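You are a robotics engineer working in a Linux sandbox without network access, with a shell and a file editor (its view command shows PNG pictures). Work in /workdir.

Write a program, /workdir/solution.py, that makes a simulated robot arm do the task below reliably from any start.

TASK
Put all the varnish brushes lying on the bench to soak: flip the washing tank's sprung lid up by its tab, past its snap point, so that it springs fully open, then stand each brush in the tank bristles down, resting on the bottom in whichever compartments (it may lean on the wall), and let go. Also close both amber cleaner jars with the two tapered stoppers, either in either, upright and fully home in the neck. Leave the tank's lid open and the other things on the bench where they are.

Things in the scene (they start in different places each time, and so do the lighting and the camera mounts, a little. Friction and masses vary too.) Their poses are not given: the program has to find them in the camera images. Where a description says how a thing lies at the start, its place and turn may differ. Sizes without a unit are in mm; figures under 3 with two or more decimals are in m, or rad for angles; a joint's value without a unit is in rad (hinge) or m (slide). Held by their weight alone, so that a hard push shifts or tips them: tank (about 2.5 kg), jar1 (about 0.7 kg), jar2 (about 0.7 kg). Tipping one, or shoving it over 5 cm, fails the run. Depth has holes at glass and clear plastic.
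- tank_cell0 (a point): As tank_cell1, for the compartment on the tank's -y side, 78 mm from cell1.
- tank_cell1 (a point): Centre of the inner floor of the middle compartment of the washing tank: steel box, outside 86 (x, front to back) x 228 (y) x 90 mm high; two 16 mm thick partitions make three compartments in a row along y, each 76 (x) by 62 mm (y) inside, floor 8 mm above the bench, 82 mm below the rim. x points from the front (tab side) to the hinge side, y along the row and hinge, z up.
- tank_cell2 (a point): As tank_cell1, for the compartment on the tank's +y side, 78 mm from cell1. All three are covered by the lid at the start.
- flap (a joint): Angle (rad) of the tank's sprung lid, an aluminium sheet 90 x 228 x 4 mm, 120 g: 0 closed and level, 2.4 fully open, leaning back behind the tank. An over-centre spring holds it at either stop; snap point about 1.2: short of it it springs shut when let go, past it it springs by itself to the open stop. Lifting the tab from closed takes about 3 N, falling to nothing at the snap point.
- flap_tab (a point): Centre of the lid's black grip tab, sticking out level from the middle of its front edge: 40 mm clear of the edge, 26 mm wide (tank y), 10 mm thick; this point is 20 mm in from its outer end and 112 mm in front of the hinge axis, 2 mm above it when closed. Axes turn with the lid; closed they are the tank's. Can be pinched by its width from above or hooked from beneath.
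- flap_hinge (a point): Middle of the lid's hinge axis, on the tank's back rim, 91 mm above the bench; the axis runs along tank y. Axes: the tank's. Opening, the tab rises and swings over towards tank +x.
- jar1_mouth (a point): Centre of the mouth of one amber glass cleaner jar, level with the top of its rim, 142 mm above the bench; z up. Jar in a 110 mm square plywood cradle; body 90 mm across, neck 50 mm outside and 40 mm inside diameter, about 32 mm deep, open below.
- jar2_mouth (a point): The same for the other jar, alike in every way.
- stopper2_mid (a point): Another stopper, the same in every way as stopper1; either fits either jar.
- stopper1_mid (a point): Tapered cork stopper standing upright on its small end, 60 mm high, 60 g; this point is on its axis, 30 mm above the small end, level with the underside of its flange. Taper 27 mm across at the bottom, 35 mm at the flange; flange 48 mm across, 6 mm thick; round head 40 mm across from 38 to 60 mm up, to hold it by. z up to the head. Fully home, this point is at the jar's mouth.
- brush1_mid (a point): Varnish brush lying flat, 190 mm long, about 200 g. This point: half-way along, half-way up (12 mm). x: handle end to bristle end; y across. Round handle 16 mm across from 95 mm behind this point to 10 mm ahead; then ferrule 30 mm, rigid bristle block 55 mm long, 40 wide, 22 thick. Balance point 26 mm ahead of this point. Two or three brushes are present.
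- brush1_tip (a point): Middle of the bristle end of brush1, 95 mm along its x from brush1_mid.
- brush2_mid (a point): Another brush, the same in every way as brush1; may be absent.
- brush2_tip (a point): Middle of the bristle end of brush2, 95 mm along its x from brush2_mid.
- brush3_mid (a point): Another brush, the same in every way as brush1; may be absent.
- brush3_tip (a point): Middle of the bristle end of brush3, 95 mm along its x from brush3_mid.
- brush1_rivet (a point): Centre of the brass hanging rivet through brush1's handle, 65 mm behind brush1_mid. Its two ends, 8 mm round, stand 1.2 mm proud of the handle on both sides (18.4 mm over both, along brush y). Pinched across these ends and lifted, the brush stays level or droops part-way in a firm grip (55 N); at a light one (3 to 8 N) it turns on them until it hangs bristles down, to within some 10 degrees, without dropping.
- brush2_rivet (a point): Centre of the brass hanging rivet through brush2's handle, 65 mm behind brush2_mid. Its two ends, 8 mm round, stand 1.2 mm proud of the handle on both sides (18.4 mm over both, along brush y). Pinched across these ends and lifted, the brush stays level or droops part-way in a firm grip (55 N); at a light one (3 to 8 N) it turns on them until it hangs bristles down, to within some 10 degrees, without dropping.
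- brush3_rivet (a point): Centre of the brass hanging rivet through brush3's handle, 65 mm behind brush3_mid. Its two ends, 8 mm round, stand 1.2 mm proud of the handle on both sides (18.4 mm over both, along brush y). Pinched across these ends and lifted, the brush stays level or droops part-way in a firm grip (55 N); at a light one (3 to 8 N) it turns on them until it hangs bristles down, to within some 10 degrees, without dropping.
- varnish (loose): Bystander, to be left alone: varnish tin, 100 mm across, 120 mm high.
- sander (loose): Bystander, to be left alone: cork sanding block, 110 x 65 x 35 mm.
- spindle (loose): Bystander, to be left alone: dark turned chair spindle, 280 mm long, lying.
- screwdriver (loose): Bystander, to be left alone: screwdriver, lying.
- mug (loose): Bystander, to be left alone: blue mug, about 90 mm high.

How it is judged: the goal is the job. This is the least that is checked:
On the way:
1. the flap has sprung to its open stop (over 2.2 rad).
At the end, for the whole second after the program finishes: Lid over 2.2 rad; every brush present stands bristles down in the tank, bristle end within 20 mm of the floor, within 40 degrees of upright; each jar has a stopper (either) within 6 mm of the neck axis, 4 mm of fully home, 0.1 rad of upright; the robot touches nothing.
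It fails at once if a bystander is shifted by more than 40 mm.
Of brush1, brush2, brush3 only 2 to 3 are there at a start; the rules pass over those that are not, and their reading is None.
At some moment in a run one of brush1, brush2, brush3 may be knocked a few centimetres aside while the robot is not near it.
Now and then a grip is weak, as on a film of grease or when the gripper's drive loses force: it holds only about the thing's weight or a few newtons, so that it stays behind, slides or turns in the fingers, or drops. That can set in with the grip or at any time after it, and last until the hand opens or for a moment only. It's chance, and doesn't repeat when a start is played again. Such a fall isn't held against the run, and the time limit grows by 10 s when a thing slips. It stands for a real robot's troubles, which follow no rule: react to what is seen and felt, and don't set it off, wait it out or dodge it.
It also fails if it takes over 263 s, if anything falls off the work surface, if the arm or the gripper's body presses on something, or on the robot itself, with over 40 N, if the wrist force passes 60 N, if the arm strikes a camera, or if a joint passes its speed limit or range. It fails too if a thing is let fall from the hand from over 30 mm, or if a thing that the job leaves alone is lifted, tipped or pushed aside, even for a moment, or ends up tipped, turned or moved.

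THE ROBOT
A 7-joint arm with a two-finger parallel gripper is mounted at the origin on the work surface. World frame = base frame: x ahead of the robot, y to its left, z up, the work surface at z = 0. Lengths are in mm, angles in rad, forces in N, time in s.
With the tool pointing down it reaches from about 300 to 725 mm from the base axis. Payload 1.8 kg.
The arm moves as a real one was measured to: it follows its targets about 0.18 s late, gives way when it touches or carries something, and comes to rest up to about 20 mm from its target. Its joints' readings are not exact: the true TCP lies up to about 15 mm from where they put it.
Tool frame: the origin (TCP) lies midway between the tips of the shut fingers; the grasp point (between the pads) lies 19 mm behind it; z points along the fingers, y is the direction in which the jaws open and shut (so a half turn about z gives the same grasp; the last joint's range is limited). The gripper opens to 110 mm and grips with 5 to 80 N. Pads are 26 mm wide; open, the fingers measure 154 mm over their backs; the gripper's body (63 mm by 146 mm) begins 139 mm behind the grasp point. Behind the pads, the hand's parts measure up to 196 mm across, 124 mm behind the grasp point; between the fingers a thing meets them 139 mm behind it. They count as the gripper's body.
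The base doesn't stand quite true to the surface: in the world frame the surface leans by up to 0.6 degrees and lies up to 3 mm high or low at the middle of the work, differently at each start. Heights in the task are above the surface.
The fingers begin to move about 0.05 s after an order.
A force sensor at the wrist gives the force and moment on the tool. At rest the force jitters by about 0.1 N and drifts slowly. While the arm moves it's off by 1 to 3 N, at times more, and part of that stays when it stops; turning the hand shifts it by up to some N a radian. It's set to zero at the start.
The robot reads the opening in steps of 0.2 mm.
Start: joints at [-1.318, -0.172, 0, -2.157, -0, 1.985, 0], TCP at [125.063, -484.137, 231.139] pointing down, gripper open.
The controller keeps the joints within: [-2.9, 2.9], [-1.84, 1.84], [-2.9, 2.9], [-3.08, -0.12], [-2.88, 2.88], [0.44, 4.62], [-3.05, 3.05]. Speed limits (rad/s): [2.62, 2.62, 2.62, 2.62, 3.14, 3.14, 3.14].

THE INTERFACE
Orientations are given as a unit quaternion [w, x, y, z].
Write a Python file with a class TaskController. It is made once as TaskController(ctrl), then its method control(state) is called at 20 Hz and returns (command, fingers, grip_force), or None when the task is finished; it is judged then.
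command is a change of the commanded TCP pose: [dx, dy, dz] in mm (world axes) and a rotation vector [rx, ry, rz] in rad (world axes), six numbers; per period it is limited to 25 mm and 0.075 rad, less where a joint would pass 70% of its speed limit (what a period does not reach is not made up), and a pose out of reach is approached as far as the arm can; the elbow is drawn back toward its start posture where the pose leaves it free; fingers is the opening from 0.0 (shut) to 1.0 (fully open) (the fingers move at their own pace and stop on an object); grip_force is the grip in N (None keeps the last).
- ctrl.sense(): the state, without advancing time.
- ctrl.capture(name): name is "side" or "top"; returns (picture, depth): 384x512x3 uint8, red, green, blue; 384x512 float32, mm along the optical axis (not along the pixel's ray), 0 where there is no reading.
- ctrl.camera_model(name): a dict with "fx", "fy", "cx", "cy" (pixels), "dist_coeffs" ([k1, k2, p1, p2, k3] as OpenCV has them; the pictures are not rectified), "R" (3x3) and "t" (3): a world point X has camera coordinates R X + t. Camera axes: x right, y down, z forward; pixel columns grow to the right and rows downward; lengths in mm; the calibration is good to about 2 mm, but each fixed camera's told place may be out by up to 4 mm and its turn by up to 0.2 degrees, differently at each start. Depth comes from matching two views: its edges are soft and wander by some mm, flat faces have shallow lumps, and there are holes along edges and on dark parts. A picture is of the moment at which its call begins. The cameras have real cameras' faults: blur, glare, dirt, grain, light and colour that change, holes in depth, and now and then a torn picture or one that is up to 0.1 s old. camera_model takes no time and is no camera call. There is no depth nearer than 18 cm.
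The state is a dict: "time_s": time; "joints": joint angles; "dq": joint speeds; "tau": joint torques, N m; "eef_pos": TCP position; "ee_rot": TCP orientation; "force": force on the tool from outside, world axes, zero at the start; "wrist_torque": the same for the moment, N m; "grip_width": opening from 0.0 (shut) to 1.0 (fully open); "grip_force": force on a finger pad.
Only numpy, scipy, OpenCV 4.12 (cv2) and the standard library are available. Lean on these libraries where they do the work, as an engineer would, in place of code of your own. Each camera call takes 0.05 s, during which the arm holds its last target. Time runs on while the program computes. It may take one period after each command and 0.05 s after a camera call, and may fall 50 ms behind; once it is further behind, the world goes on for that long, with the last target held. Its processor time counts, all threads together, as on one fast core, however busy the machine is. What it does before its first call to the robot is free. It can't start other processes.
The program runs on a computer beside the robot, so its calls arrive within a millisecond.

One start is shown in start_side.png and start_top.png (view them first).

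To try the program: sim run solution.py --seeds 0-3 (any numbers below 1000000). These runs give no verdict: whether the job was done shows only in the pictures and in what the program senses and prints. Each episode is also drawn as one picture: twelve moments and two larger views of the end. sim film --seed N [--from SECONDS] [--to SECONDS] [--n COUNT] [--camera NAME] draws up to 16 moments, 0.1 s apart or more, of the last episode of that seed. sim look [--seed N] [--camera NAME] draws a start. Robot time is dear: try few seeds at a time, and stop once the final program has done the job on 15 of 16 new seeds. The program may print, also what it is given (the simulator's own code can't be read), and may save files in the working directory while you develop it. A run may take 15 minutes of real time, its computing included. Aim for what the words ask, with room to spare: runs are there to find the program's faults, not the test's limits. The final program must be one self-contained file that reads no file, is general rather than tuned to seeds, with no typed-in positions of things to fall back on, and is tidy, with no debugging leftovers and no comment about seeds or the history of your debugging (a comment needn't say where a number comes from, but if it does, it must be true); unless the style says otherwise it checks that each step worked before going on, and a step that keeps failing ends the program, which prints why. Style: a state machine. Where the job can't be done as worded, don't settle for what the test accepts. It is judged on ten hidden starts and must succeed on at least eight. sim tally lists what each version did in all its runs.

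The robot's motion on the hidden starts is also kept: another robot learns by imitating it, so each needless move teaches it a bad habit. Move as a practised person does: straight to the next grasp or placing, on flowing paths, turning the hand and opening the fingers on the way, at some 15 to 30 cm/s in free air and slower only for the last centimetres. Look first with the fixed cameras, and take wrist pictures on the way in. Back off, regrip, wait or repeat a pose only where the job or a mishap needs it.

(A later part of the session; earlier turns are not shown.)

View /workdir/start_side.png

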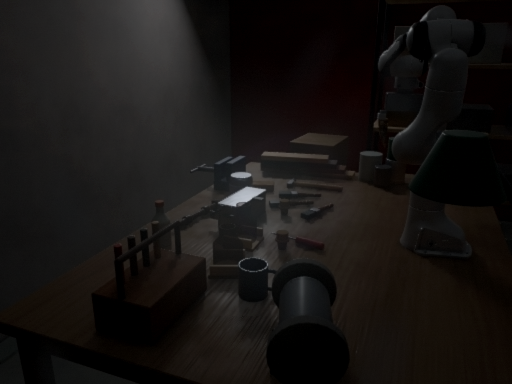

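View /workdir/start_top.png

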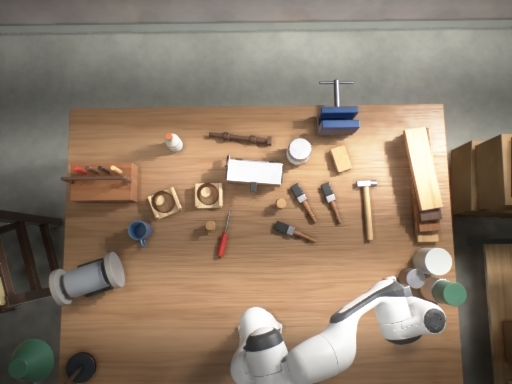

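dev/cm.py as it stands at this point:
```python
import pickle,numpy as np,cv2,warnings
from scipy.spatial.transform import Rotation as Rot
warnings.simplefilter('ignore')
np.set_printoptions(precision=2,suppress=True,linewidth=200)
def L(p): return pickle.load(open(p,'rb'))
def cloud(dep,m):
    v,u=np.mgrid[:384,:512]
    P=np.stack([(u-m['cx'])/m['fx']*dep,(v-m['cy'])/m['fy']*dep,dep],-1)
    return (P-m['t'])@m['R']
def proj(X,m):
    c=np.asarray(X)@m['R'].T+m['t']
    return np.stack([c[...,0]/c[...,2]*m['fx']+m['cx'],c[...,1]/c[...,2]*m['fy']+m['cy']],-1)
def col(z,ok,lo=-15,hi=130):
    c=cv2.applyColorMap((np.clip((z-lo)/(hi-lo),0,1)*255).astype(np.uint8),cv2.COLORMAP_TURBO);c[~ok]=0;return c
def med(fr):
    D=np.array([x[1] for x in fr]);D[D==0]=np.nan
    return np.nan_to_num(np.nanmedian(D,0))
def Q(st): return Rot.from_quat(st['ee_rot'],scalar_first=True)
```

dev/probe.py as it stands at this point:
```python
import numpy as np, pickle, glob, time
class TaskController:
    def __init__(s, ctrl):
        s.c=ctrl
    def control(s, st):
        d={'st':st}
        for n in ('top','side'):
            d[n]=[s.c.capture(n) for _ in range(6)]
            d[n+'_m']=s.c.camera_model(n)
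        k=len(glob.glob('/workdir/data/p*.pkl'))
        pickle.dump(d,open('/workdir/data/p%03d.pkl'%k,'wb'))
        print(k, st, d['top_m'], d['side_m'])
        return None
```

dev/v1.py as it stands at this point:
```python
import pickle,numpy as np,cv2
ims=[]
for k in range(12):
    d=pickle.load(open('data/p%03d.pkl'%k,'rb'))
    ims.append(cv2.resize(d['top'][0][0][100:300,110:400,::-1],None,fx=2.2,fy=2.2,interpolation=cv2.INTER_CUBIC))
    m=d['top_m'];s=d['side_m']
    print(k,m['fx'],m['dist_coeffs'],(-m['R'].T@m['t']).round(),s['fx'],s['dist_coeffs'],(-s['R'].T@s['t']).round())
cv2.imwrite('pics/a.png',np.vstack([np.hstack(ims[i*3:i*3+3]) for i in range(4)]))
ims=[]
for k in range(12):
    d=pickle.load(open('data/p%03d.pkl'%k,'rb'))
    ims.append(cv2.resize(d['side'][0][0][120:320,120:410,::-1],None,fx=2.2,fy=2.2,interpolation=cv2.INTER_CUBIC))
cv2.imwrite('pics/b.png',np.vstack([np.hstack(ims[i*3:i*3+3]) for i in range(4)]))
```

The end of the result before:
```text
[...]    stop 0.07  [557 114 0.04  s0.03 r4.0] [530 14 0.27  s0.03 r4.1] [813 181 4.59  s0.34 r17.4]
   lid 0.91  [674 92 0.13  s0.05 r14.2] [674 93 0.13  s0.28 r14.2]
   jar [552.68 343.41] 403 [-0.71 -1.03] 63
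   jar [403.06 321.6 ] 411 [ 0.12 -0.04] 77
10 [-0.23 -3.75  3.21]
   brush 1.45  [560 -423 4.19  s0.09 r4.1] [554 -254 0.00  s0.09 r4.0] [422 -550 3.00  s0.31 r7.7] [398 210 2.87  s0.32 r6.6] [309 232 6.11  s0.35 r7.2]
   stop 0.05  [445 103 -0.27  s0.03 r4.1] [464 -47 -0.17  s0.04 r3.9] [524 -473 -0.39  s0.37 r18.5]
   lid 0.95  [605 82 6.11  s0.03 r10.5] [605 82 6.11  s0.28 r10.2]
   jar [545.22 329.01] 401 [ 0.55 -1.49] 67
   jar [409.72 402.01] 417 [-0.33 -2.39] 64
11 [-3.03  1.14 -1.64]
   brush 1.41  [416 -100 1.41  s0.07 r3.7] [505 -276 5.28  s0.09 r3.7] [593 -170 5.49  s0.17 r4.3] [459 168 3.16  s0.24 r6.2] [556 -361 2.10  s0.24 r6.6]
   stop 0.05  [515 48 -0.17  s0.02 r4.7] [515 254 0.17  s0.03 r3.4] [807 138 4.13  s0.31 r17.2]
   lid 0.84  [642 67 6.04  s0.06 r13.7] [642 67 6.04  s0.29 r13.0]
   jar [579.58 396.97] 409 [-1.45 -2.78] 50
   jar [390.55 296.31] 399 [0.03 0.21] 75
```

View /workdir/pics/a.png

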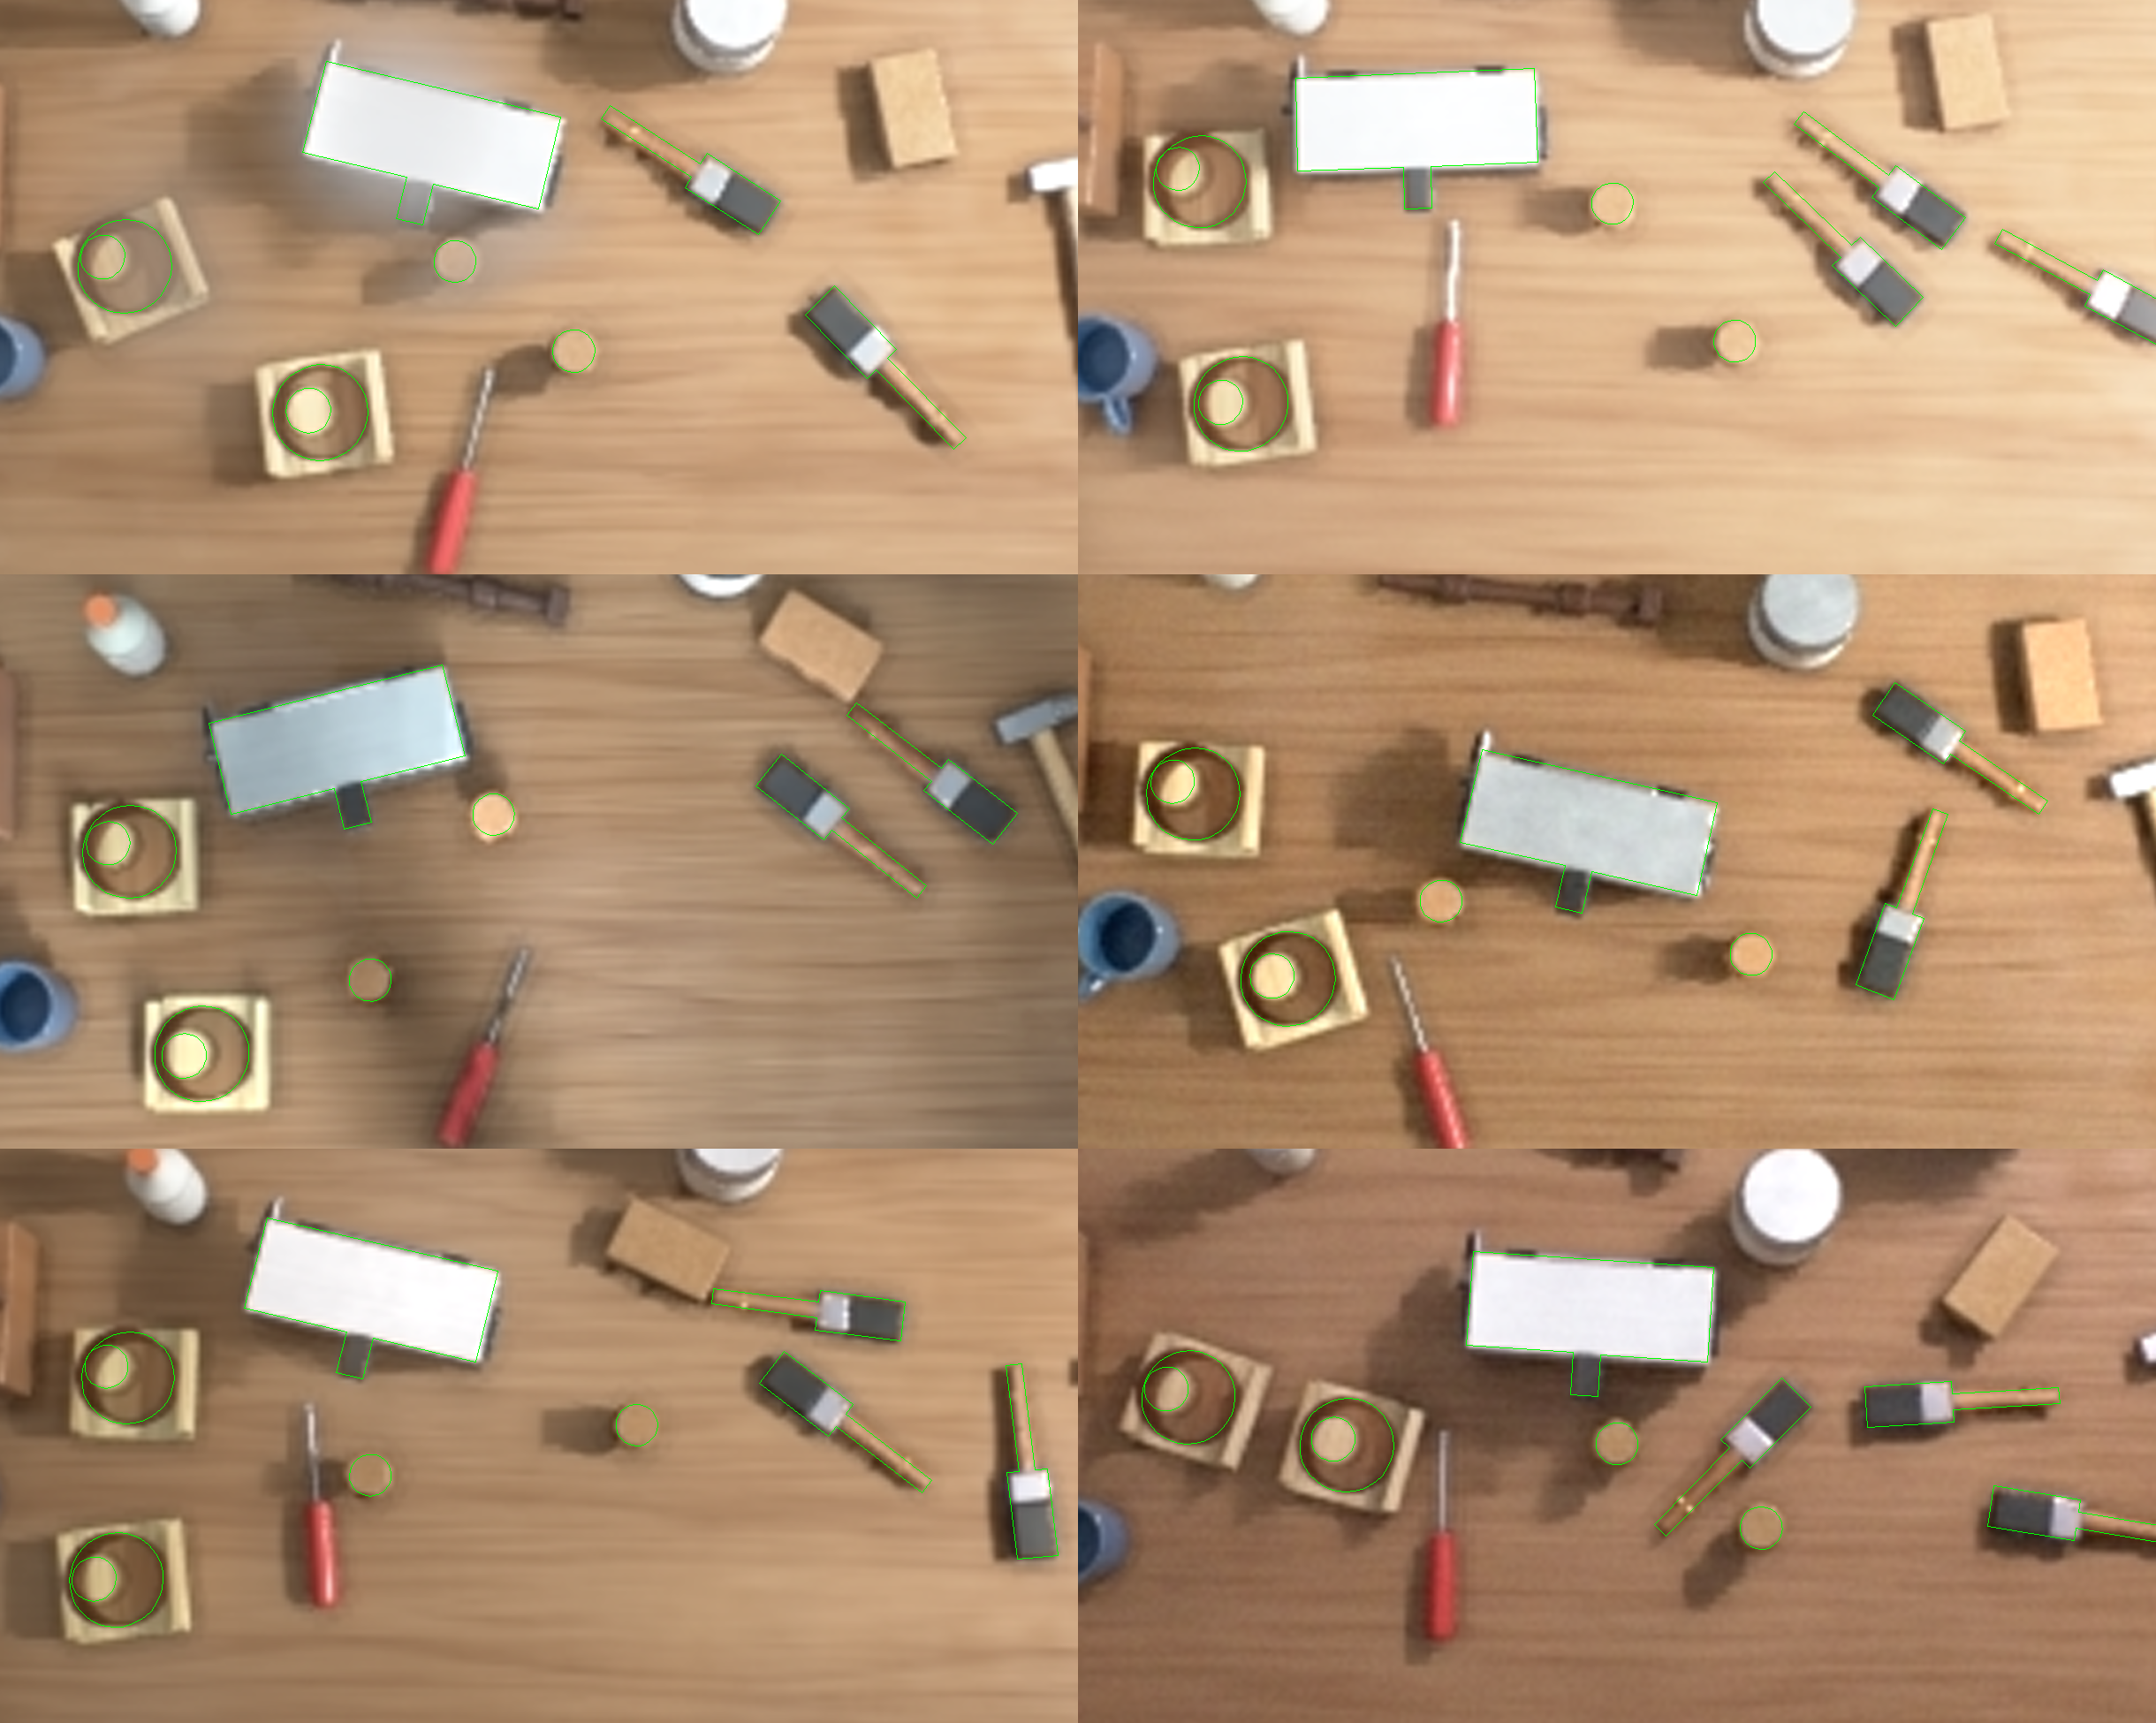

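```bash
cd /workdir; cat > dev/part1.py <<'E'
"""Open the washing tank, stopper the two jars and stand the brushes in the tank.

Lengths are in mm, angles in rad.  Things are found in the top camera's depth and given in
"scene" coordinates: x and y as that camera reports them, z above the bench.  The side camera
and the sense of touch tie the arm's inexact readings to those coordinates while it works.
A hand pose is (x, y, z, yaw, tilt): the TCP, the turn about the vertical, and the lean about
the jaw axis.
"""
from collections import deque

import cv2
import numpy as np
from scipy import ndimage
from scipy.optimize import least_squares, minimize
from scipy.spatial import ConvexHull
from scipy.spatial.transform import Rotation

cv2.setNumThreads(1)

# Robot
PERIOD = 0.05
LAG = 0.18
JAW_SPAN = 110.0
REACH = (285.0, 745.0)
# Per joint: link length, link offset, link twist in quarter turns (modified Denavit-Hartenberg).
LINKS = [(0, 333, 0), (0, 0, -1), (0, 316, 1), (82.5, 0, 1), (-82.5, 384, -1), (0, 0, 1), (88, 348.3, 1)]
JOINT_LOW = np.array([-2.9, -1.84, -2.9, -3.08, -2.88, 0.44, -3.05])
JOINT_HIGH = np.array([2.9, 1.84, 2.9, -0.12, 2.88, 4.62, 3.05])

# Things
TANK_RIM, TANK_FLOOR, CELL_PITCH = 90.0, 8.0, 78.0
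HINGE_X, HINGE_Z, LID_OPEN = 47.0, 91.0, 2.4
TAB_WIDTH = 26.0
JAR_MOUTH = 142.0
STOPPER_HEAD, STOPPER_SHANK = 40.0, 30.0
RIVET_BACK, RIVET_Z, RIVET_WIDTH, RIVET_TO_TIP = 65.0, 12.0, 18.4, 160.0

UP = np.array([0.0, 0.0, 1.0])


# ---------------------------------------------------------------- geometry

def turn(angle):
    c, s = np.cos(angle), np.sin(angle)
    return np.array([[c, -s], [s, c]])


def heading(angle):
    return np.array([np.cos(angle), np.sin(angle), 0.0])


def attitude(yaw, tilt):
    """Tool orientation; a positive tilt swings the fingertips towards heading(yaw)."""
    return Rotation.from_euler("ZXY", [yaw, np.pi, tilt])


def place(points, origin, yaw):
    return Rotation.from_euler("z", yaw).apply(points) + origin


def kinematics(q):
    """TCP frame, and the origins and axes of the seven joints."""
    frame, origins, axes = np.eye(4), [], []
    for (a, d, twist), angle in zip(LINKS, q):
        ct, st = np.cos(twist * np.pi / 2), np.sin(twist * np.pi / 2)
        c, s = np.cos(angle), np.sin(angle)
        frame = frame @ np.array([[c, -s, 0, a], [s * ct, c * ct, -st, -d * st],
                                  [s * st, c * st, ct, d * ct], [0, 0, 0, 1]])
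        origins.append(frame[:3, 3])
        axes.append(frame[:3, 2])
    return frame, np.array(origins), np.array(axes)


def prism(*sections):
    """Corners of a convex solid from rectangular sections (z, half x, y from, y to)."""
    return np.array([(sx * hx, y, z) for z, hx, y0, y1 in sections for sx in (-1, 1) for y in (y0, y1)], float)


def lathe(*sections):
    """Corners of a convex solid of revolution from sections (z, radius)."""
    return np.array([r * heading(a) + z * UP for z, r in sections for a in np.arange(16) * np.pi / 8])


def hand_solids(opening):
    """The gripper as convex solids in the tool frame."""
    y = opening / 2
    finger = [prism((0, 9, y, y + 6), (-70, 11, y, y + 33), (-113, 12, y, y + 39)),
              prism((-113, 13, y + 12, y + 42), (-140, 13, y + 12, y + 42)),
              prism((-140, 13, y + 14, y + 36), (-157, 13, y + 14, y + 36))]
    return [prism((-157, 25, -73, 73), (-228, 25, -73, 73))] + finger + [s * (1, -1, 1) for s in finger]


WRIST_SOLID = lathe((-232, 32), (-300, 45))
STOPPER_SOLIDS = [lathe((0, 13.5), (30, 17.5)), lathe((30, 24), (36, 24)), lathe((36, 20), (60, 20))]
JAR_SOLIDS = [lathe((110, 25), (JAR_MOUTH, 25)), lathe((60, 45), (88, 45), (110, 25))]
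# The brush in a frame at its rivet: y along the rivet, z towards the bristles.
BRUSH_SOLIDS = [prism((75, 11, -20, 20), (RIVET_TO_TIP, 11, -20, 20)), lathe((-30, 8), (75, 8))]


# ---------------------------------------------------------------- cameras

class Camera:
    def __init__(self, model):
        self.R, self.t = np.asarray(model["R"], float), np.asarray(model["t"], float)
        self.K = np.array([[model["fx"], 0, model["cx"]], [0, model["fy"], model["cy"]], [0, 0, 1]])
        self.dist = np.asarray(model["dist_coeffs"], float)
        self.centre = -self.R.T @ self.t
        v, u = np.mgrid[:384, :512].astype(np.float32)
        xy = cv2.undistortPoints(np.dstack([u, v]).reshape(-1, 1, 2), self.K, self.dist)
        self.rays = (np.dstack([xy.reshape(384, 512, 2), np.ones_like(u)]) @ self.R).astype(np.float32)

    def project(self, points):
        points = np.asarray(points, float)
        uv, _ = cv2.projectPoints(points.reshape(-1, 3), cv2.Rodrigues(self.R)[0], self.t, self.K, self.dist)
        return uv.reshape(points.shape[:-1] + (2,))

    def depth_of(self, points):
        return points @ self.R[2] + self.t[2]

    def cloud(self, depth, window=np.s_[:, :]):
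        return self.centre + self.rays[window] * depth[window][..., None]

    def on_level(self, z, window=np.s_[:, :]):
        """Where each pixel's ray meets the level plane at height z."""
        rays = self.rays[window]
        return self.centre[:2] + rays[..., :2] * ((z - self.centre[2]) / rays[..., 2:])

    def window(self, points, margin):
        uv = self.project(points)
        (u0, v0), (u1, v1) = (np.clip(c, 0, (512, 384)).astype(int)
                              for c in (uv.min(0) - margin, uv.max(0) + margin + 1))
        return np.s_[v0:v1, u0:u1]

    def sight_axes(self, point):
        """Rows: across the picture, down the picture, along the line of sight."""
        along = (point - self.centre) / np.linalg.norm(point - self.centre)
        across = np.cross(self.R[1], along)
        across /= np.linalg.norm(across)
        return np.array([across, np.cross(along, across), along])


def merge_depths(depths):
    """Per-pixel median of the valid readings; NaN where no picture has one."""
    stack = np.sort(np.where(np.array(depths) > 0, depths, np.nan), axis=0)
    count = np.isfinite(stack).sum(0)[None]
    middle = [np.take_along_axis(stack, i, 0)[0] for i in (np.maximum(count - 1, 0) // 2, count // 2)]
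    return (middle[0] + middle[1]) / 2


def sample(image, uv):
    return ndimage.map_coordinates(image, [uv[..., 1], uv[..., 0]], order=1, mode="nearest")


# ---------------------------------------------------------------- the view from the top

CELL = 5.0
GRID = np.stack(np.meshgrid(np.arange(60, 900, CELL), np.arange(-720, 720, CELL), indexing="ij"), -1)


class Relief:
    """How a thing looks from above: a height map in its own frame, softened like the camera's depth."""
    HALF = 160
    BORDER = 12

    def __init__(self, height, level, turns=36, edges=()):
        x, y = np.mgrid[-self.HALF:self.HALF + 1, -self.HALF:self.HALF + 1]
        sharp = height(x, y).astype(np.float32)
        self.level, self.top = level, sharp.max()
        self.height = cv2.GaussianBlur(sharp, (0, 0), 3.5)
        self.distance = ndimage.distance_transform_edt(sharp <= 0)
        self.radius = np.hypot(x, y)[sharp > 0].max() + self.BORDER
        n = int(self.radius / CELL)
        cells = np.stack(np.mgrid[-n:n + 1, -n:n + 1], -1) * CELL
        self.kernels = []
        for angle in np.arange(turns) * 2 * np.pi / turns:
            local = cells @ turn(angle)
            model = self.at(self.height, local)
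            kernel = (2 * model - self.top) * (self.at(self.distance, local) < self.BORDER)
            self.kernels.append((angle, (kernel / (model ** 2).sum()).astype(np.float32)))
        # Sharp colour edges, as points with their normals.
        self.edge_points = np.array([p for a, b in edges for p in np.linspace(a, b, 14)[1:-1]])
        self.edge_normals = np.array([np.subtract(b, a)[[1, 0, 2]] * (1, -1, 0) / np.linalg.norm(np.subtract(b, a))
                                      for a, b in edges for _ in range(12)])

    def at(self, field, xy):
        return sample(field, xy[..., ::-1] + self.HALF)


def strip(x, y, x0, x1, width):
    return (x >= x0) & (x <= x1) & (abs(y) <= width / 2)


def rod(x, y, x0, x1, radius, axis_z):
    return strip(x, y, x0, x1, 2 * radius) * (axis_z + np.sqrt(np.maximum(radius ** 2 - y ** 2, 0)))


def outline(x0, x1, width, z):
    corners = [(x0, -width / 2, z), (x1, -width / 2, z), (x1, width / 2, z), (x0, width / 2, z)]
    return list(zip(corners, corners[1:] + corners[:1]))


LID = Relief(lambda x, y: 93 * (strip(x, y, -45, 45, 228) | strip(x, y, -85, 0, TAB_WIDTH)), 85,
             edges=outline(-45, 45, 228, 94))
STOPPER = Relief(lambda x, y: np.where(np.hypot(x, y) <= 20, 60, 36 * (np.hypot(x, y) <= 24)), 48, turns=1)
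BRUSH = Relief(lambda x, y: np.maximum(23 * strip(x, y, 10, 95, 40), rod(x, y, -95, 10, 8, RIVET_Z)), 18,
               edges=outline(40, 95, 40, 22))


class TopView:
    """Heights above the bench, and colours, from a few pictures of the top camera."""

    def __init__(self, camera, pictures, bench=None):
        self.camera = camera
        self.colour = cv2.GaussianBlur(np.mean([p[0] for p in pictures], 0, dtype=np.float32), (0, 0), 0.6)
        self.depth = merge_depths([p[1] for p in pictures])
        self.z = camera.centre[2] + camera.rays[..., 2] * self.depth
        self.bench = self.fit_bench() if bench is None else bench
        self.height = self.z - self.bench

    def fit_bench(self):
        xy = self.camera.on_level(0)
        terms = np.dstack([np.ones_like(self.z), xy])
        near = (abs(xy[..., 0] - 480) < 330) & (abs(xy[..., 1]) < 560)
        bench = np.nanmedian(self.z[near])
        for tolerance in (12, 8, 6):
            flat = near & (abs(self.z - bench) < tolerance)
            bench = terms @ np.linalg.lstsq(terms[flat][::7], self.z[flat][::7], rcond=None)[0]
        return bench.astype(np.float32)

    def plan(self, level):
        """The heights on GRID, true to scale for things at the given level."""
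        coarse = self.camera.project(np.dstack([GRID[::4, ::4], np.full(GRID[::4, ::4].shape[:2], level)]))
        index = np.mgrid[:GRID.shape[0], :GRID.shape[1]].astype(np.float32) / 4
        uv = cv2.remap(coarse.astype(np.float32), index[1], index[0], cv2.INTER_LINEAR,
                       borderMode=cv2.BORDER_REPLICATE)
        return cv2.remap(np.nan_to_num(self.height).astype(np.float32), uv, None, cv2.INTER_LINEAR)

    def candidates(self, relief, count, around=None, radius=0.0):
        """The best coarse matches (x, y, yaw) of a relief within reach, or within radius of a point."""
        plan = self.plan(relief.level)
        plan = np.where(plan > 1.4 * relief.top + 6, 0, plan.clip(0, relief.top))
        if around is None:
            allowed = abs(np.linalg.norm(GRID, axis=-1) - np.mean(REACH)) < np.ptp(REACH) / 2 + 20
        else:
            allowed = np.linalg.norm(GRID - around[:2], axis=-1) < radius
        crop = ndimage.find_objects(ndimage.maximum_filter(allowed, len(relief.kernels[0][1])).astype(int))[0]
        scores = np.array([cv2.filter2D(plan[crop], -1, kernel) for _, kernel in relief.kernels])
        best = scores.max(0) * allowed[crop]
        found = []
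        while len(found) < count and best.max() > 0.3:
            i, j = np.unravel_index(best.argmax(), best.shape)
            found.append(np.r_[GRID[crop][i, j], relief.kernels[scores[:, i, j].argmax()][0]])
            cv2.circle(best, (int(j), int(i)), 8, 0, -1)
        return found

    def fit(self, relief, pose):
        """Refines a pose; also gives the mean misfit in mm and the share of the thing that is in view."""
        centre = np.r_[pose[:2], relief.level]
        window = self.camera.window(centre + relief.radius * np.array([[1, 1, 0], [-1, -1, 0], [1, -1, 0], [-1, 1, 0]]), 3)
        xy, height = self.camera.on_level(relief.level, window), self.height[window]
        hidden = ndimage.binary_dilation(height > 1.4 * relief.top + 15, iterations=2) | np.isnan(height)
        distance = relief.at(relief.distance, (xy - pose[:2]) @ turn(pose[2]))
        use = (distance < relief.BORDER) & ~hidden
        in_view = (use & (distance < 1)).sum() / max((distance < 1).sum(), 1)
        if in_view < 0.3:
            return pose, np.inf, in_view
        xy, height = xy[use], height[use]
        fit = least_squares(lambda p: relief.at(relief.height, (xy - p[:2]) @ turn(p[2])) + p[3] - height,
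                            np.r_[pose, 0], loss="soft_l1", f_scale=4, x_scale=[1, 1, 0.01, 1], max_nfev=10)
        return fit.x[:3], abs(fit.fun).mean() + max(abs(fit.x[3]) - 5, 0), in_view

    def snap(self, relief, pose):
        """Nudges a pose onto the colour edges, which do not wander as the depth's do."""
        centre = np.r_[pose[:2], 0]
        points = place(relief.edge_points, centre, pose[2])
        normals = place(relief.edge_normals, 0, pose[2])
        steps = np.arange(-8, 8.1, 0.5)
        uv = self.camera.project(points[:, None] + steps[:, None] * normals[:, None])
        profiles = np.dstack([sample(self.colour[..., c], uv) for c in range(3)])
        contrast = ndimage.gaussian_filter1d(profiles, 3, axis=1, order=1)
        contrast = np.linalg.norm(contrast, axis=2)
        contrast /= contrast.max(1, keepdims=True) + np.median(contrast.max(1)) + 1e-6
        arm = points.mean(0)
        rates = np.c_[normals[:, :2], np.cross(points - arm, normals)[:, 2] / 100]
        rows = np.arange(len(points))

        def cost(move):
            return 0.003 * move @ move - sample(contrast, np.c_[(rates @ move + 8) * 2, rows]).mean()

        move = minimize(cost, np.zeros(3), method="Nelder-Mead",
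                        options={"initial_simplex": np.r_[np.zeros((1, 3)), 1.5 * np.eye(3)], "xatol": 0.1}).x
        return np.r_[arm[:2] + move[:2] + turn(move[2] / 100) @ (centre - arm)[:2], pose[2] + move[2] / 100]

    def red(self, pose, local_points):
        return np.median(sample(self.colour[..., 0], self.camera.project(place(local_points, np.r_[pose[:2], 0], pose[2]))))

    def tank(self):
        fits = [self.fit(LID, pose) for pose in self.candidates(LID, 1)]
        return self.snap(LID, fits[0][0]) if fits and fits[0][1] < 16 else None

    def stoppers(self, around=None, radius=0.0):
        fits = [self.fit(STOPPER, pose) for pose in self.candidates(STOPPER, 5, around, radius)]
        return [pose[:2] for pose, misfit, in_view in sorted(fits, key=lambda f: f[1]) if misfit < 7 and in_view > 0.7]

    def brushes(self, around=None, radius=0.0, count=7):
        found = []
        block = np.array([(x, y, 22) for x in range(50, 90, 6) for y in (-10, 0, 10)])
        beside = np.array([(x, y, 0) for x in range(-60, 100, 10) for y in (-40, 40)])
        for pose in self.candidates(BRUSH, count, around, radius):
            if self.red(pose, block) > 0.85 * self.red(pose, beside):
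                continue
            pose, misfit, in_view = self.fit(BRUSH, pose)
            if misfit < 4.6 and in_view > 0.6 and all(np.linalg.norm((pose - p)[:2]) > 30 for p in found):
                found.append(self.snap(BRUSH, pose))
        return found

    def jars(self):
        """Glass gives no depth, so a jar is a round hole as wide as its body."""
        blobs = ndimage.binary_opening(ndimage.binary_fill_holes(np.isnan(self.depth)), iterations=3)
        labels, count = ndimage.label(blobs)
        xy, found = self.camera.on_level(52), []
        for i in range(1, count + 1):
            points = xy[labels == i]
            centre = points.mean(0)
            spread = 2 * np.sqrt(np.linalg.eigvalsh(np.cov(points.T)))
            if 40 < spread[0] and spread[1] < 58 and REACH[0] < np.linalg.norm(centre) < REACH[1] + 20:
                found.append(centre)
        return found


# ---------------------------------------------------------------- the view from the side

def silhouette(camera, solids, window, margin=0):
    """Share of each pixel of a window, grown by a margin, that the solids cover."""
    origin = np.array([window[1].start, window[0].start]) - margin
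    size = np.array([window[1].stop, window[0].stop]) + margin - origin
    image = np.zeros(size[::-1] * 4, np.uint8)
    for solid in solids:
        corners = ((camera.project(solid) - origin + 0.5) * 4 - 0.5) * 16
        cv2.fillConvexPoly(image, cv2.convexHull(corners.round().astype(np.int32)), 255, shift=4)
    return cv2.resize(image, tuple(map(int, size)), interpolation=cv2.INTER_AREA).astype(np.float32) / 255


def match_silhouette(camera, solids, window, seen, known, search):
    """Sideways and vertical shift of the solids that best explains a mask, and the overlap then."""
    model = silhouette(camera, solids, window, search)
    seen, known = seen.astype(np.float32), known.astype(np.float32)
    soft_model, soft_seen = cv2.GaussianBlur(model, (0, 0), 0.8), cv2.GaussianBlur(seen, (0, 0), 0.8)
    cost = cv2.matchTemplate(soft_model, soft_seen, cv2.TM_SQDIFF, mask=known)
    i, j = np.unravel_index(cost.argmin(), cost.shape)
    if min(i, j) == 0 or max(i, j) == 2 * search:
        return np.zeros(3), 0.0
    fine = [(a - c) / (2 * max(a - 2 * b + c, 1e-6)) for a, b, c in (cost[i, j - 1:j + 2], cost[i - 1:i + 2, j])]
    pixels = search - np.array([j, i]) - fine
    model = model[i:i + seen.shape[0], j:j + seen.shape[1]]
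    if (known * model).sum() < 0.35 * model.sum():
        return np.zeros(3), 0.0
    overlap = (known * np.minimum(model, seen)).sum() / (known * np.maximum(model, seen)).sum()
    return pixels / np.diag(camera.K)[:2] * camera.depth_of(np.vstack(solids).mean(0)) @ camera.R[:2], overlap


def locate(camera, depth, solids, ignore=(), search=7, slack=22.0):
    """How far from where they are expected convex solids are seen in a depth picture; None if they are not."""
    corners = np.vstack(solids)
    centre = corners.mean(0)
    window = camera.window(corners, search)
    if min(depth[window].shape) < 2 * search:
        return None
    points, rays, measured = camera.cloud(depth, window), camera.rays[window], depth[window]
    faces = [ConvexHull(solid).equations for solid in solids]
    hidden = (measured > 0) & (measured < camera.depth_of(corners).min() - slack - 10)
    hidden = ndimage.binary_dilation(hidden | (silhouette(camera, ignore, window) > 0), iterations=2)
    shift = np.zeros(3)
    for tolerance in (slack, 20.0):
        outside = np.min([((points - shift) @ f[:, :3].T + f[:, 3]).max(-1) for f in faces], 0)
        seen = (measured > 0) & (outside < tolerance) & (points[..., 2] > 10)
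        filled = seen | (ndimage.binary_fill_holes(seen) & ~(measured > 0)
                         & (silhouette(camera, [s + shift for s in solids], window) > 0.5))
        shift, overlap = match_silhouette(camera, solids, window, filled, ~hidden, search)
        inner = ndimage.binary_erosion(filled, iterations=2) & seen & ~hidden
        front = np.full(inner.sum(), np.inf)
        for f in faces:
            rate = rays[inner] @ f[:, :3].T
            crossing = -((camera.centre - shift) @ f[:, :3].T + f[:, 3]) / np.where(rate == 0, 1e-9, rate)
            enter, leave = np.where(rate < 0, crossing, 0).max(1), np.where(rate >= 0, crossing, np.inf).min(1)
            front = np.minimum(front, np.where(enter < leave, enter, np.inf))
        gaps = (measured[inner] - front)[np.isfinite(front)]
        if overlap < 0.4 or len(gaps) < 8:
            return None
        shift = shift + np.median(gaps) * (centre - camera.centre) / camera.depth_of(centre)
    return shift if overlap > 0.6 else None


def locate_jar(camera, depth, jar, other):
    """Like locate, for a jar's outline in the holes of the depth; says nothing about range."""
    solids = [s + np.r_[jar, 0] for s in JAR_SOLIDS]
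    window = camera.window(np.vstack(solids), 6)
    ignore = [s + np.r_[other, 0] for s in JAR_SOLIDS] + [lathe((0, 45), (60, 45)) + np.r_[p, 0] for p in (jar, other)]
    hidden = ndimage.binary_dilation(silhouette(camera, ignore, window) > 0, iterations=3)
    shift, overlap = match_silhouette(camera, solids, window, np.isnan(depth[window]), ~hidden, 6)
    return shift if overlap > 0.8 else None


# ---------------------------------------------------------------- hand-eye calibration

class Calibration:
    """Kalman filter on the small constant errors of the joints' readings, the cameras and the bench."""
    JOINTS, TOP, SIDE, BENCH = slice(0, 7), slice(7, 14), slice(14, 21), slice(21, 24)

    def __init__(self, top, side):
        self.top, self.side = top, side
        camera = [2.5] * 3 + [0.002] * 3 + [0.004]    # place, turn, depth scale
        self.covariance = np.diag(np.r_[[0.007] * 7, camera, camera, 2.0, 0.006, 0.006] ** 2)
        self.errors = np.zeros(24)

    def camera_rows(self, camera, point):
        """A point as a camera reports it, less the true point."""
        rows, arm = np.zeros((3, 24)), point - camera.centre
        rows[:, self.TOP if camera is self.top else self.SIDE] = np.c_[np.eye(3), np.cross(np.eye(3), arm).T, arm]
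        return rows

    def bench_row(self, point):
        row = np.zeros(24)
        row[self.BENCH] = 1, point[0] - 500, point[1]
        return row

    def scene_rows(self, point):
        """The true point, less the point in scene coordinates."""
        top, bench, ray = self.camera_rows(self.top, point), self.bench_row(point), point - self.top.centre
        return np.vstack([np.outer(ray[:2] / ray[2], bench + top[2]) - top[:2], bench])

    def arm_rows(self, joints, point):
        """A true point of the hand, less where the joints' readings put it."""
        _, origins, axes = kinematics(joints)
        rows = np.zeros((3, 24))
        rows[:, self.JOINTS] = np.cross(axes, point - origins).T
        return rows

    def update(self, rows, values, sigmas):
        rows = np.atleast_2d(rows)
        surprise = np.atleast_1d(values) - rows @ self.errors
        spread = rows @ self.covariance @ rows.T + np.diag(np.atleast_1d(sigmas) ** 2)
        if surprise @ np.linalg.solve(spread, surprise) < 9 + 3 * len(rows):
            gain = self.covariance @ rows.T @ np.linalg.inv(spread)
            self.errors += gain @ surprise
            self.covariance -= gain @ rows @ self.covariance

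    def saw_bench(self, camera, point):
        self.update(self.bench_row(point) + self.camera_rows(camera, point)[2], point[2], 2.5)

    def saw_thing(self, point, shift, sigmas):
        axes = self.side.sight_axes(point)
        self.update(axes @ (self.scene_rows(point) + self.camera_rows(self.side, point)), axes @ shift, sigmas)

    def hand_in_side(self, joints, point):
        return self.arm_rows(joints, point) + self.camera_rows(self.side, point)

    def saw_hand(self, joints, point, shift, sigmas):
        axes = self.side.sight_axes(point)
        self.update(axes @ self.hand_in_side(joints, point), axes @ shift, sigmas)

    def hand_in_scene(self, joints, point):
        return self.arm_rows(joints, point) - self.scene_rows(point)

    def touched(self, joints, tcp, direction, point, sigma):
        """Along a direction, the TCP is level with a point of the scene."""
        self.update(direction @ self.hand_in_scene(joints, tcp), direction @ (point - tcp), sigma)

    def thing_in_side(self, point):
        return (self.scene_rows(point) + self.camera_rows(self.side, point)) @ self.errors
E
cat > dev/v7.py <<'E'
from cm import *
import time,glob
import part1 as S
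for f in sorted(glob.glob('data/p*.pkl')):
    d=L(f);top=S.Camera(d['top_m']);side=S.Camera(d['side_m']);t=time.time()
    v=S.TopView(top,d['top'][:4]);tk=v.tank();st=v.stoppers();br=v.brushes();ja=v.jars();t=time.time()-t
    p,m,_=v.fit(S.LID,tk)
    print(f,'%.2f'%t,'tank',tk,tk-p,round(m,1),'n',len(st),len(br),len(ja))
    print('   br',[(b-v.fit(S.BRUSH,b)[0]) for b in br],[round(float(v.fit(S.BRUSH,p)[1]),1) for p in v.candidates(S.BRUSH,7)],[round(float(v.fit(S.STOPPER,p)[1]),1) for p in v.candidates(S.STOPPER,5)])
    dep=S.merge_depths([x[1] for x in d['side'][:3]]);o=[]
    for a,b in (ja,ja[::-1]):
        r=S.locate_jar(side,dep,a,b);o.append(None if r is None else side.sight_axes(np.r_[a,120])@r)
    for s in st:
        r=S.locate(side,dep,[x+np.r_[s,0] for x in S.STOPPER_SOLIDS],[x+np.r_[j,0] for x in S.JAR_SOLIDS+[S.lathe((0,45),(60,45))] for j in ja]);o.append(None if r is None else side.sight_axes(np.r_[s,30])@r)
    print('   side',*o)
e=L('data/e001.pkl');side=S.Camera(e['side_m']);ims=[]
for i in range(0,9):
    s=L('data/s001_%d.pkl'%i);st=s['st'];p=st['eef_pos'];R=Q(st)
    sol=[R.apply(x)+p for x in S.hand_solids(st['grip_width']*110)];o=[]
    assert np.allclose(S.kinematics(st['joints'])[0][:3,3],p,atol=.2)
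    for im,dep in s['side']:
        t=time.time();r=S.locate(side,dep,sol,[R.apply(S.WRIST_SOLID)+p]);t=time.time()-t
        o.append(None if r is None else side.sight_axes(p+[0,0,130])@r)
    print(p,*o,'%.3f'%t)
    if r is None: continue
    u,v=proj(p,e['side_m']).astype(int);d0=side.depth_of(p)
    a=cv2.resize(col(dep,dep>0,d0-250,d0+100),None,fx=5,fy=5,interpolation=0);b=cv2.resize(np.clip(im[...,::-1]*2.5,0,255).astype(np.uint8),None,fx=5,fy=5,interpolation=2)
    for x in sol:
        for y in (a,b):cv2.polylines(y,[cv2.convexHull(((side.project(x+r)+.5)*5-.5).round().astype(np.int32))],True,(255,255,255))
    ims.append(np.vstack([y[(v-90)*5:(v+10)*5,(u-25)*5:(u+25)*5] for y in (a,b)]))
cv2.imwrite('pics/a.png',np.hstack(ims))
E
python3 dev/v7.py
```

View /workdir/pics/a.png

```text
data/p000.pkl 1.87 tank [639.42 103.73   6.04] [-1.46 -1.27  0.  ] 7.1 n 2 2 2
   br [array([ 1.77, -0.33, -0.  ]), array([-0.39, -1.48,  0.  ])] [3.0, 2.9, 6.5, 4.9, 5.3, 5.7, 6.4] [2.7, 3.6, 15.7, 15.6]
   side [ 8.48  0.67 -0.51] [6.53 0.63 0.6 ] [ 2.99 -0.14  4.92] None
data/p001.pkl 1.54 tank [628.94 221.85   0.06] [-1.19 -0.2  -0.  ] 8.5 n 2 3 2
   br [array([ 1.07, -1.12, -0.  ]), array([-1.39, -0.09,  0.  ]), array([-0.32, -0.99,  0.  ])] [2.4, 2.8, 5.1, 3.0, 5.3, 6.1, 4.8] [3.2, 4.4, 7.2, 9.5]
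   side [ 0.69  0.58 -0.03] [0.01 2.59 0.27] [ 0.92 -0.73  0.49] [ 0.09  1.37 -2.45]
data/p002.pkl 1.55 tank [612.79 209.58   0.22] [-1.02 -0.92 -0.  ] 8.8 n 2 2 2
   br [array([-0.49,  0.42,  0.  ]), array([-0.06,  1.34,  0.  ])] [2.5, 3.1, 5.3, 5.3, 6.7, 4.9, 5.8] [2.6, 2.8, 19.7, 14.2, 37.3]
   side [ 2.26 -1.37 -0.26] [-1.04 -3.77 -0.45] [-0.49 -1.51  8.63] None
data/p003.pkl 1.47 tank [533.42  30.78   6.08] [-2.11 -0.1   0.  ] 7.5 n 2 2 2
   br [array([-0.13, -0.53, -0.  ]), array([ 0.32, -0.25,  0.  ])] [3.2, 4.9, 3.2, 4.6, 5.0, 5.9, 5.9] [4.0, 3.9, 9.9, 16.2, 10.8]
   side [ 0.69  0.66 -0.  ] [-0.1   1.51  0.12] None [-2.    3.75 -0.27]
data/p004.pkl 1.54 tank [634.87 182.4    6.07] [-0.84 -0.79  0.  ] 7.3 n 2 4 2
   br [array([-1.35,  0.53,  0.  ]), array([-0.82, -0.92, -0.  ]), array([-2.37,  2.33,  0.07]), array([-2.4,  0.3,  0. ])] [2.7, 2.7, 4.4, 4.5, 2.8, 5.0, 6.3] [3.2, 3.1, 22.4]
   side [-2.53  2.18  0.49] [-2.6   0.51 -0.05] [-8.29 -1.    2.16] [-3.76  6.37 -2.67]
data/p005.pkl 1.54 tank [622.35  25.67  -0.06] [-1.04 -0.97 -0.  ] 7.6 n 2 3 2
   br [array([ 0.41, -1.07,  0.  ]), array([ 1.26,  1.49, -0.  ]), array([ 0.88, -2.36,  0.  ])] [3.1, 3.6, 3.0, 4.8, 4.7, 5.2, 5.2] [4.1, 2.7, 14.8, 27.8, 14.2]
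   side [-0.98 -3.64 -0.29] [-1.69 -3.19 -0.2 ] [ -3.39  -2.1  -10.49] [-1.57 -3.16 -6.41]
data/p006.pkl 1.87 tank [539.55 117.59   6.17] [-1.09 -0.92  0.  ] 7.7 n 2 4 2
   br [array([-1.93,  2.07,  0.  ]), array([-1.42,  0.69,  0.  ]), array([1.08, 1.9 , 0.  ]), array([ 3.36, -0.28,  0.02])] [2.8, 2.8, 4.8, 4.6, 2.7, 4.2, 6.0] [2.6, 3.5, 14.2, 30.4]
   side [ 1.87 -1.72 -0.37] [ 1.05 -1.13 -0.06] [-0.91  1.8   5.5 ] [-3.06  5.62  4.57]
data/p007.pkl 1.91 tank [651.08 120.29   0.14] [-1.31 -0.74  0.  ] 9.0 n 2 2 2
   br [array([-0.8 , -2.55,  0.  ]), array([ 1.02, -0.23,  0.  ])] [2.9, 3.1, 5.2, 5.2, 5.9, 5.9, 5.4] [3.1, 2.9, 15.1, 16.7, 36.2]
   side [ 4.32 -0.39 -0.29] [ 3.91 -1.77  0.04] None [ 3.47 -3.33  2.52]
data/p008.pkl 1.74 tank [637.71 125.61  -0.09] [-1.34 -0.41 -0.  ] 7.8 n 2 2 2
   br [array([-1.51, -0.98,  0.  ]), array([0.87, 1.69, 0.  ])] [2.9, 2.8, 5.5, 5.7, 4.7, 5.2, 5.7] [3.4, 3.4, 15.3, 11.3]
   side [-2.84 -3.12  0.02] [-2.56 -1.18 -0.16] None [-6.19  1.02 -3.85]
data/p009.pkl 2.12 tank [672.66  90.71   0.14] [-0.18 -1.5   0.  ] 8.0 n 2 3 2
   br [array([-0.91,  0.69,  0.  ]), array([-0.94,  0.24,  0.  ]), array([-3.19,  1.21, -0.  ])] [3.1, 2.7, 3.1, 5.1, 4.6, 5.6, 4.5] [3.1, 3.1, 21.1, 12.3]
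   side None [1.27 9.01 0.77] [-0.64  6.31  2.59] [-0.72 13.15  1.46]
data/p010.pkl 1.92 tank [603.58  81.6    6.11] [-0.82  0.13  0.  ] 6.0 n 2 2 2
   br [array([ 1.84, -2.73,  0.  ]), array([2.59, 0.67, 0.  ])] [3.3, 3.3, 5.8, 5.1, 5.4, 5.8, 5.3] [3.3, 3.0, 14.1, 19.0, 9.4]
   side [1.1  2.38 0.12] [ 1.1  -0.21  0.  ] [-2.02  5.22  4.44] [ 2.59  2.26 -1.48]
data/p011.pkl 1.57 tank [639.67  68.4    6.05] [-1.36  1.43  0.01] 7.8 n 2 3 2
   br [array([ 1.51, -0.12,  0.  ]), array([-0.8,  0.1,  0. ]), array([ 1.67, -0.58,  0.  ])] [2.9, 2.8, 4.9, 3.5, 5.2, 4.8, 5.4] [2.7, 3.6, 18.3, 46.2, 8.2]
   side [-9.17  1.82  1.14] [-9.32  3.18 -0.31] [-11.59   4.15   5.09] [-9.2   4.08  4.15]
[ 124.74 -482.89  230.11] [-8.62 -0.65 -7.47] [-8.63 -1.45 -6.85] [-7.69  0.17 -7.75] 0.048
[ 444.93 -293.87  197.66] [-5.21  3.06 -8.15] [-4.84  3.01 -6.48] [-5.33  2.77 -7.67] 0.037
[512.26  -0.14 198.22] [-1.02  3.4  -8.72] [ -1.16   2.7  -10.5 ] [-0.98  3.89 -7.75] 0.050
[451.59   3.1  196.32] [ 0.35  4.02 -7.43] [ 0.34  4.31 -7.1 ] [ 0.02  4.14 -6.88] 0.055
[451.51  -1.11 196.69] [-0.31  4.04 -6.8 ] [ 0.11  3.79 -7.29] [ 0.32  4.3  -6.52] 0.050
[446.91 281.03 215.77] [ 4.    3.59 -7.02] [ 3.84  3.12 -7.18] [ 3.66  2.95 -7.17] 0.043
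[596.96 252.92 215.13] [ 2.14  6.33 -8.99] [ 2.1   6.5  -7.65] [ 1.9   6.97 -7.8 ] 0.054
[328.67   3.22  56.7 ] [ 2.81  0.14 -6.86] [ 2.2   1.16 -8.38] [ 3.01  1.69 -6.47] 0.035
[ 549.21 -298.22  155.4 ] [ -4.73   0.62 -11.43] [ -4.86   1.91 -14.4 ] [ -4.21   1.08 -12.92] 0.032
```

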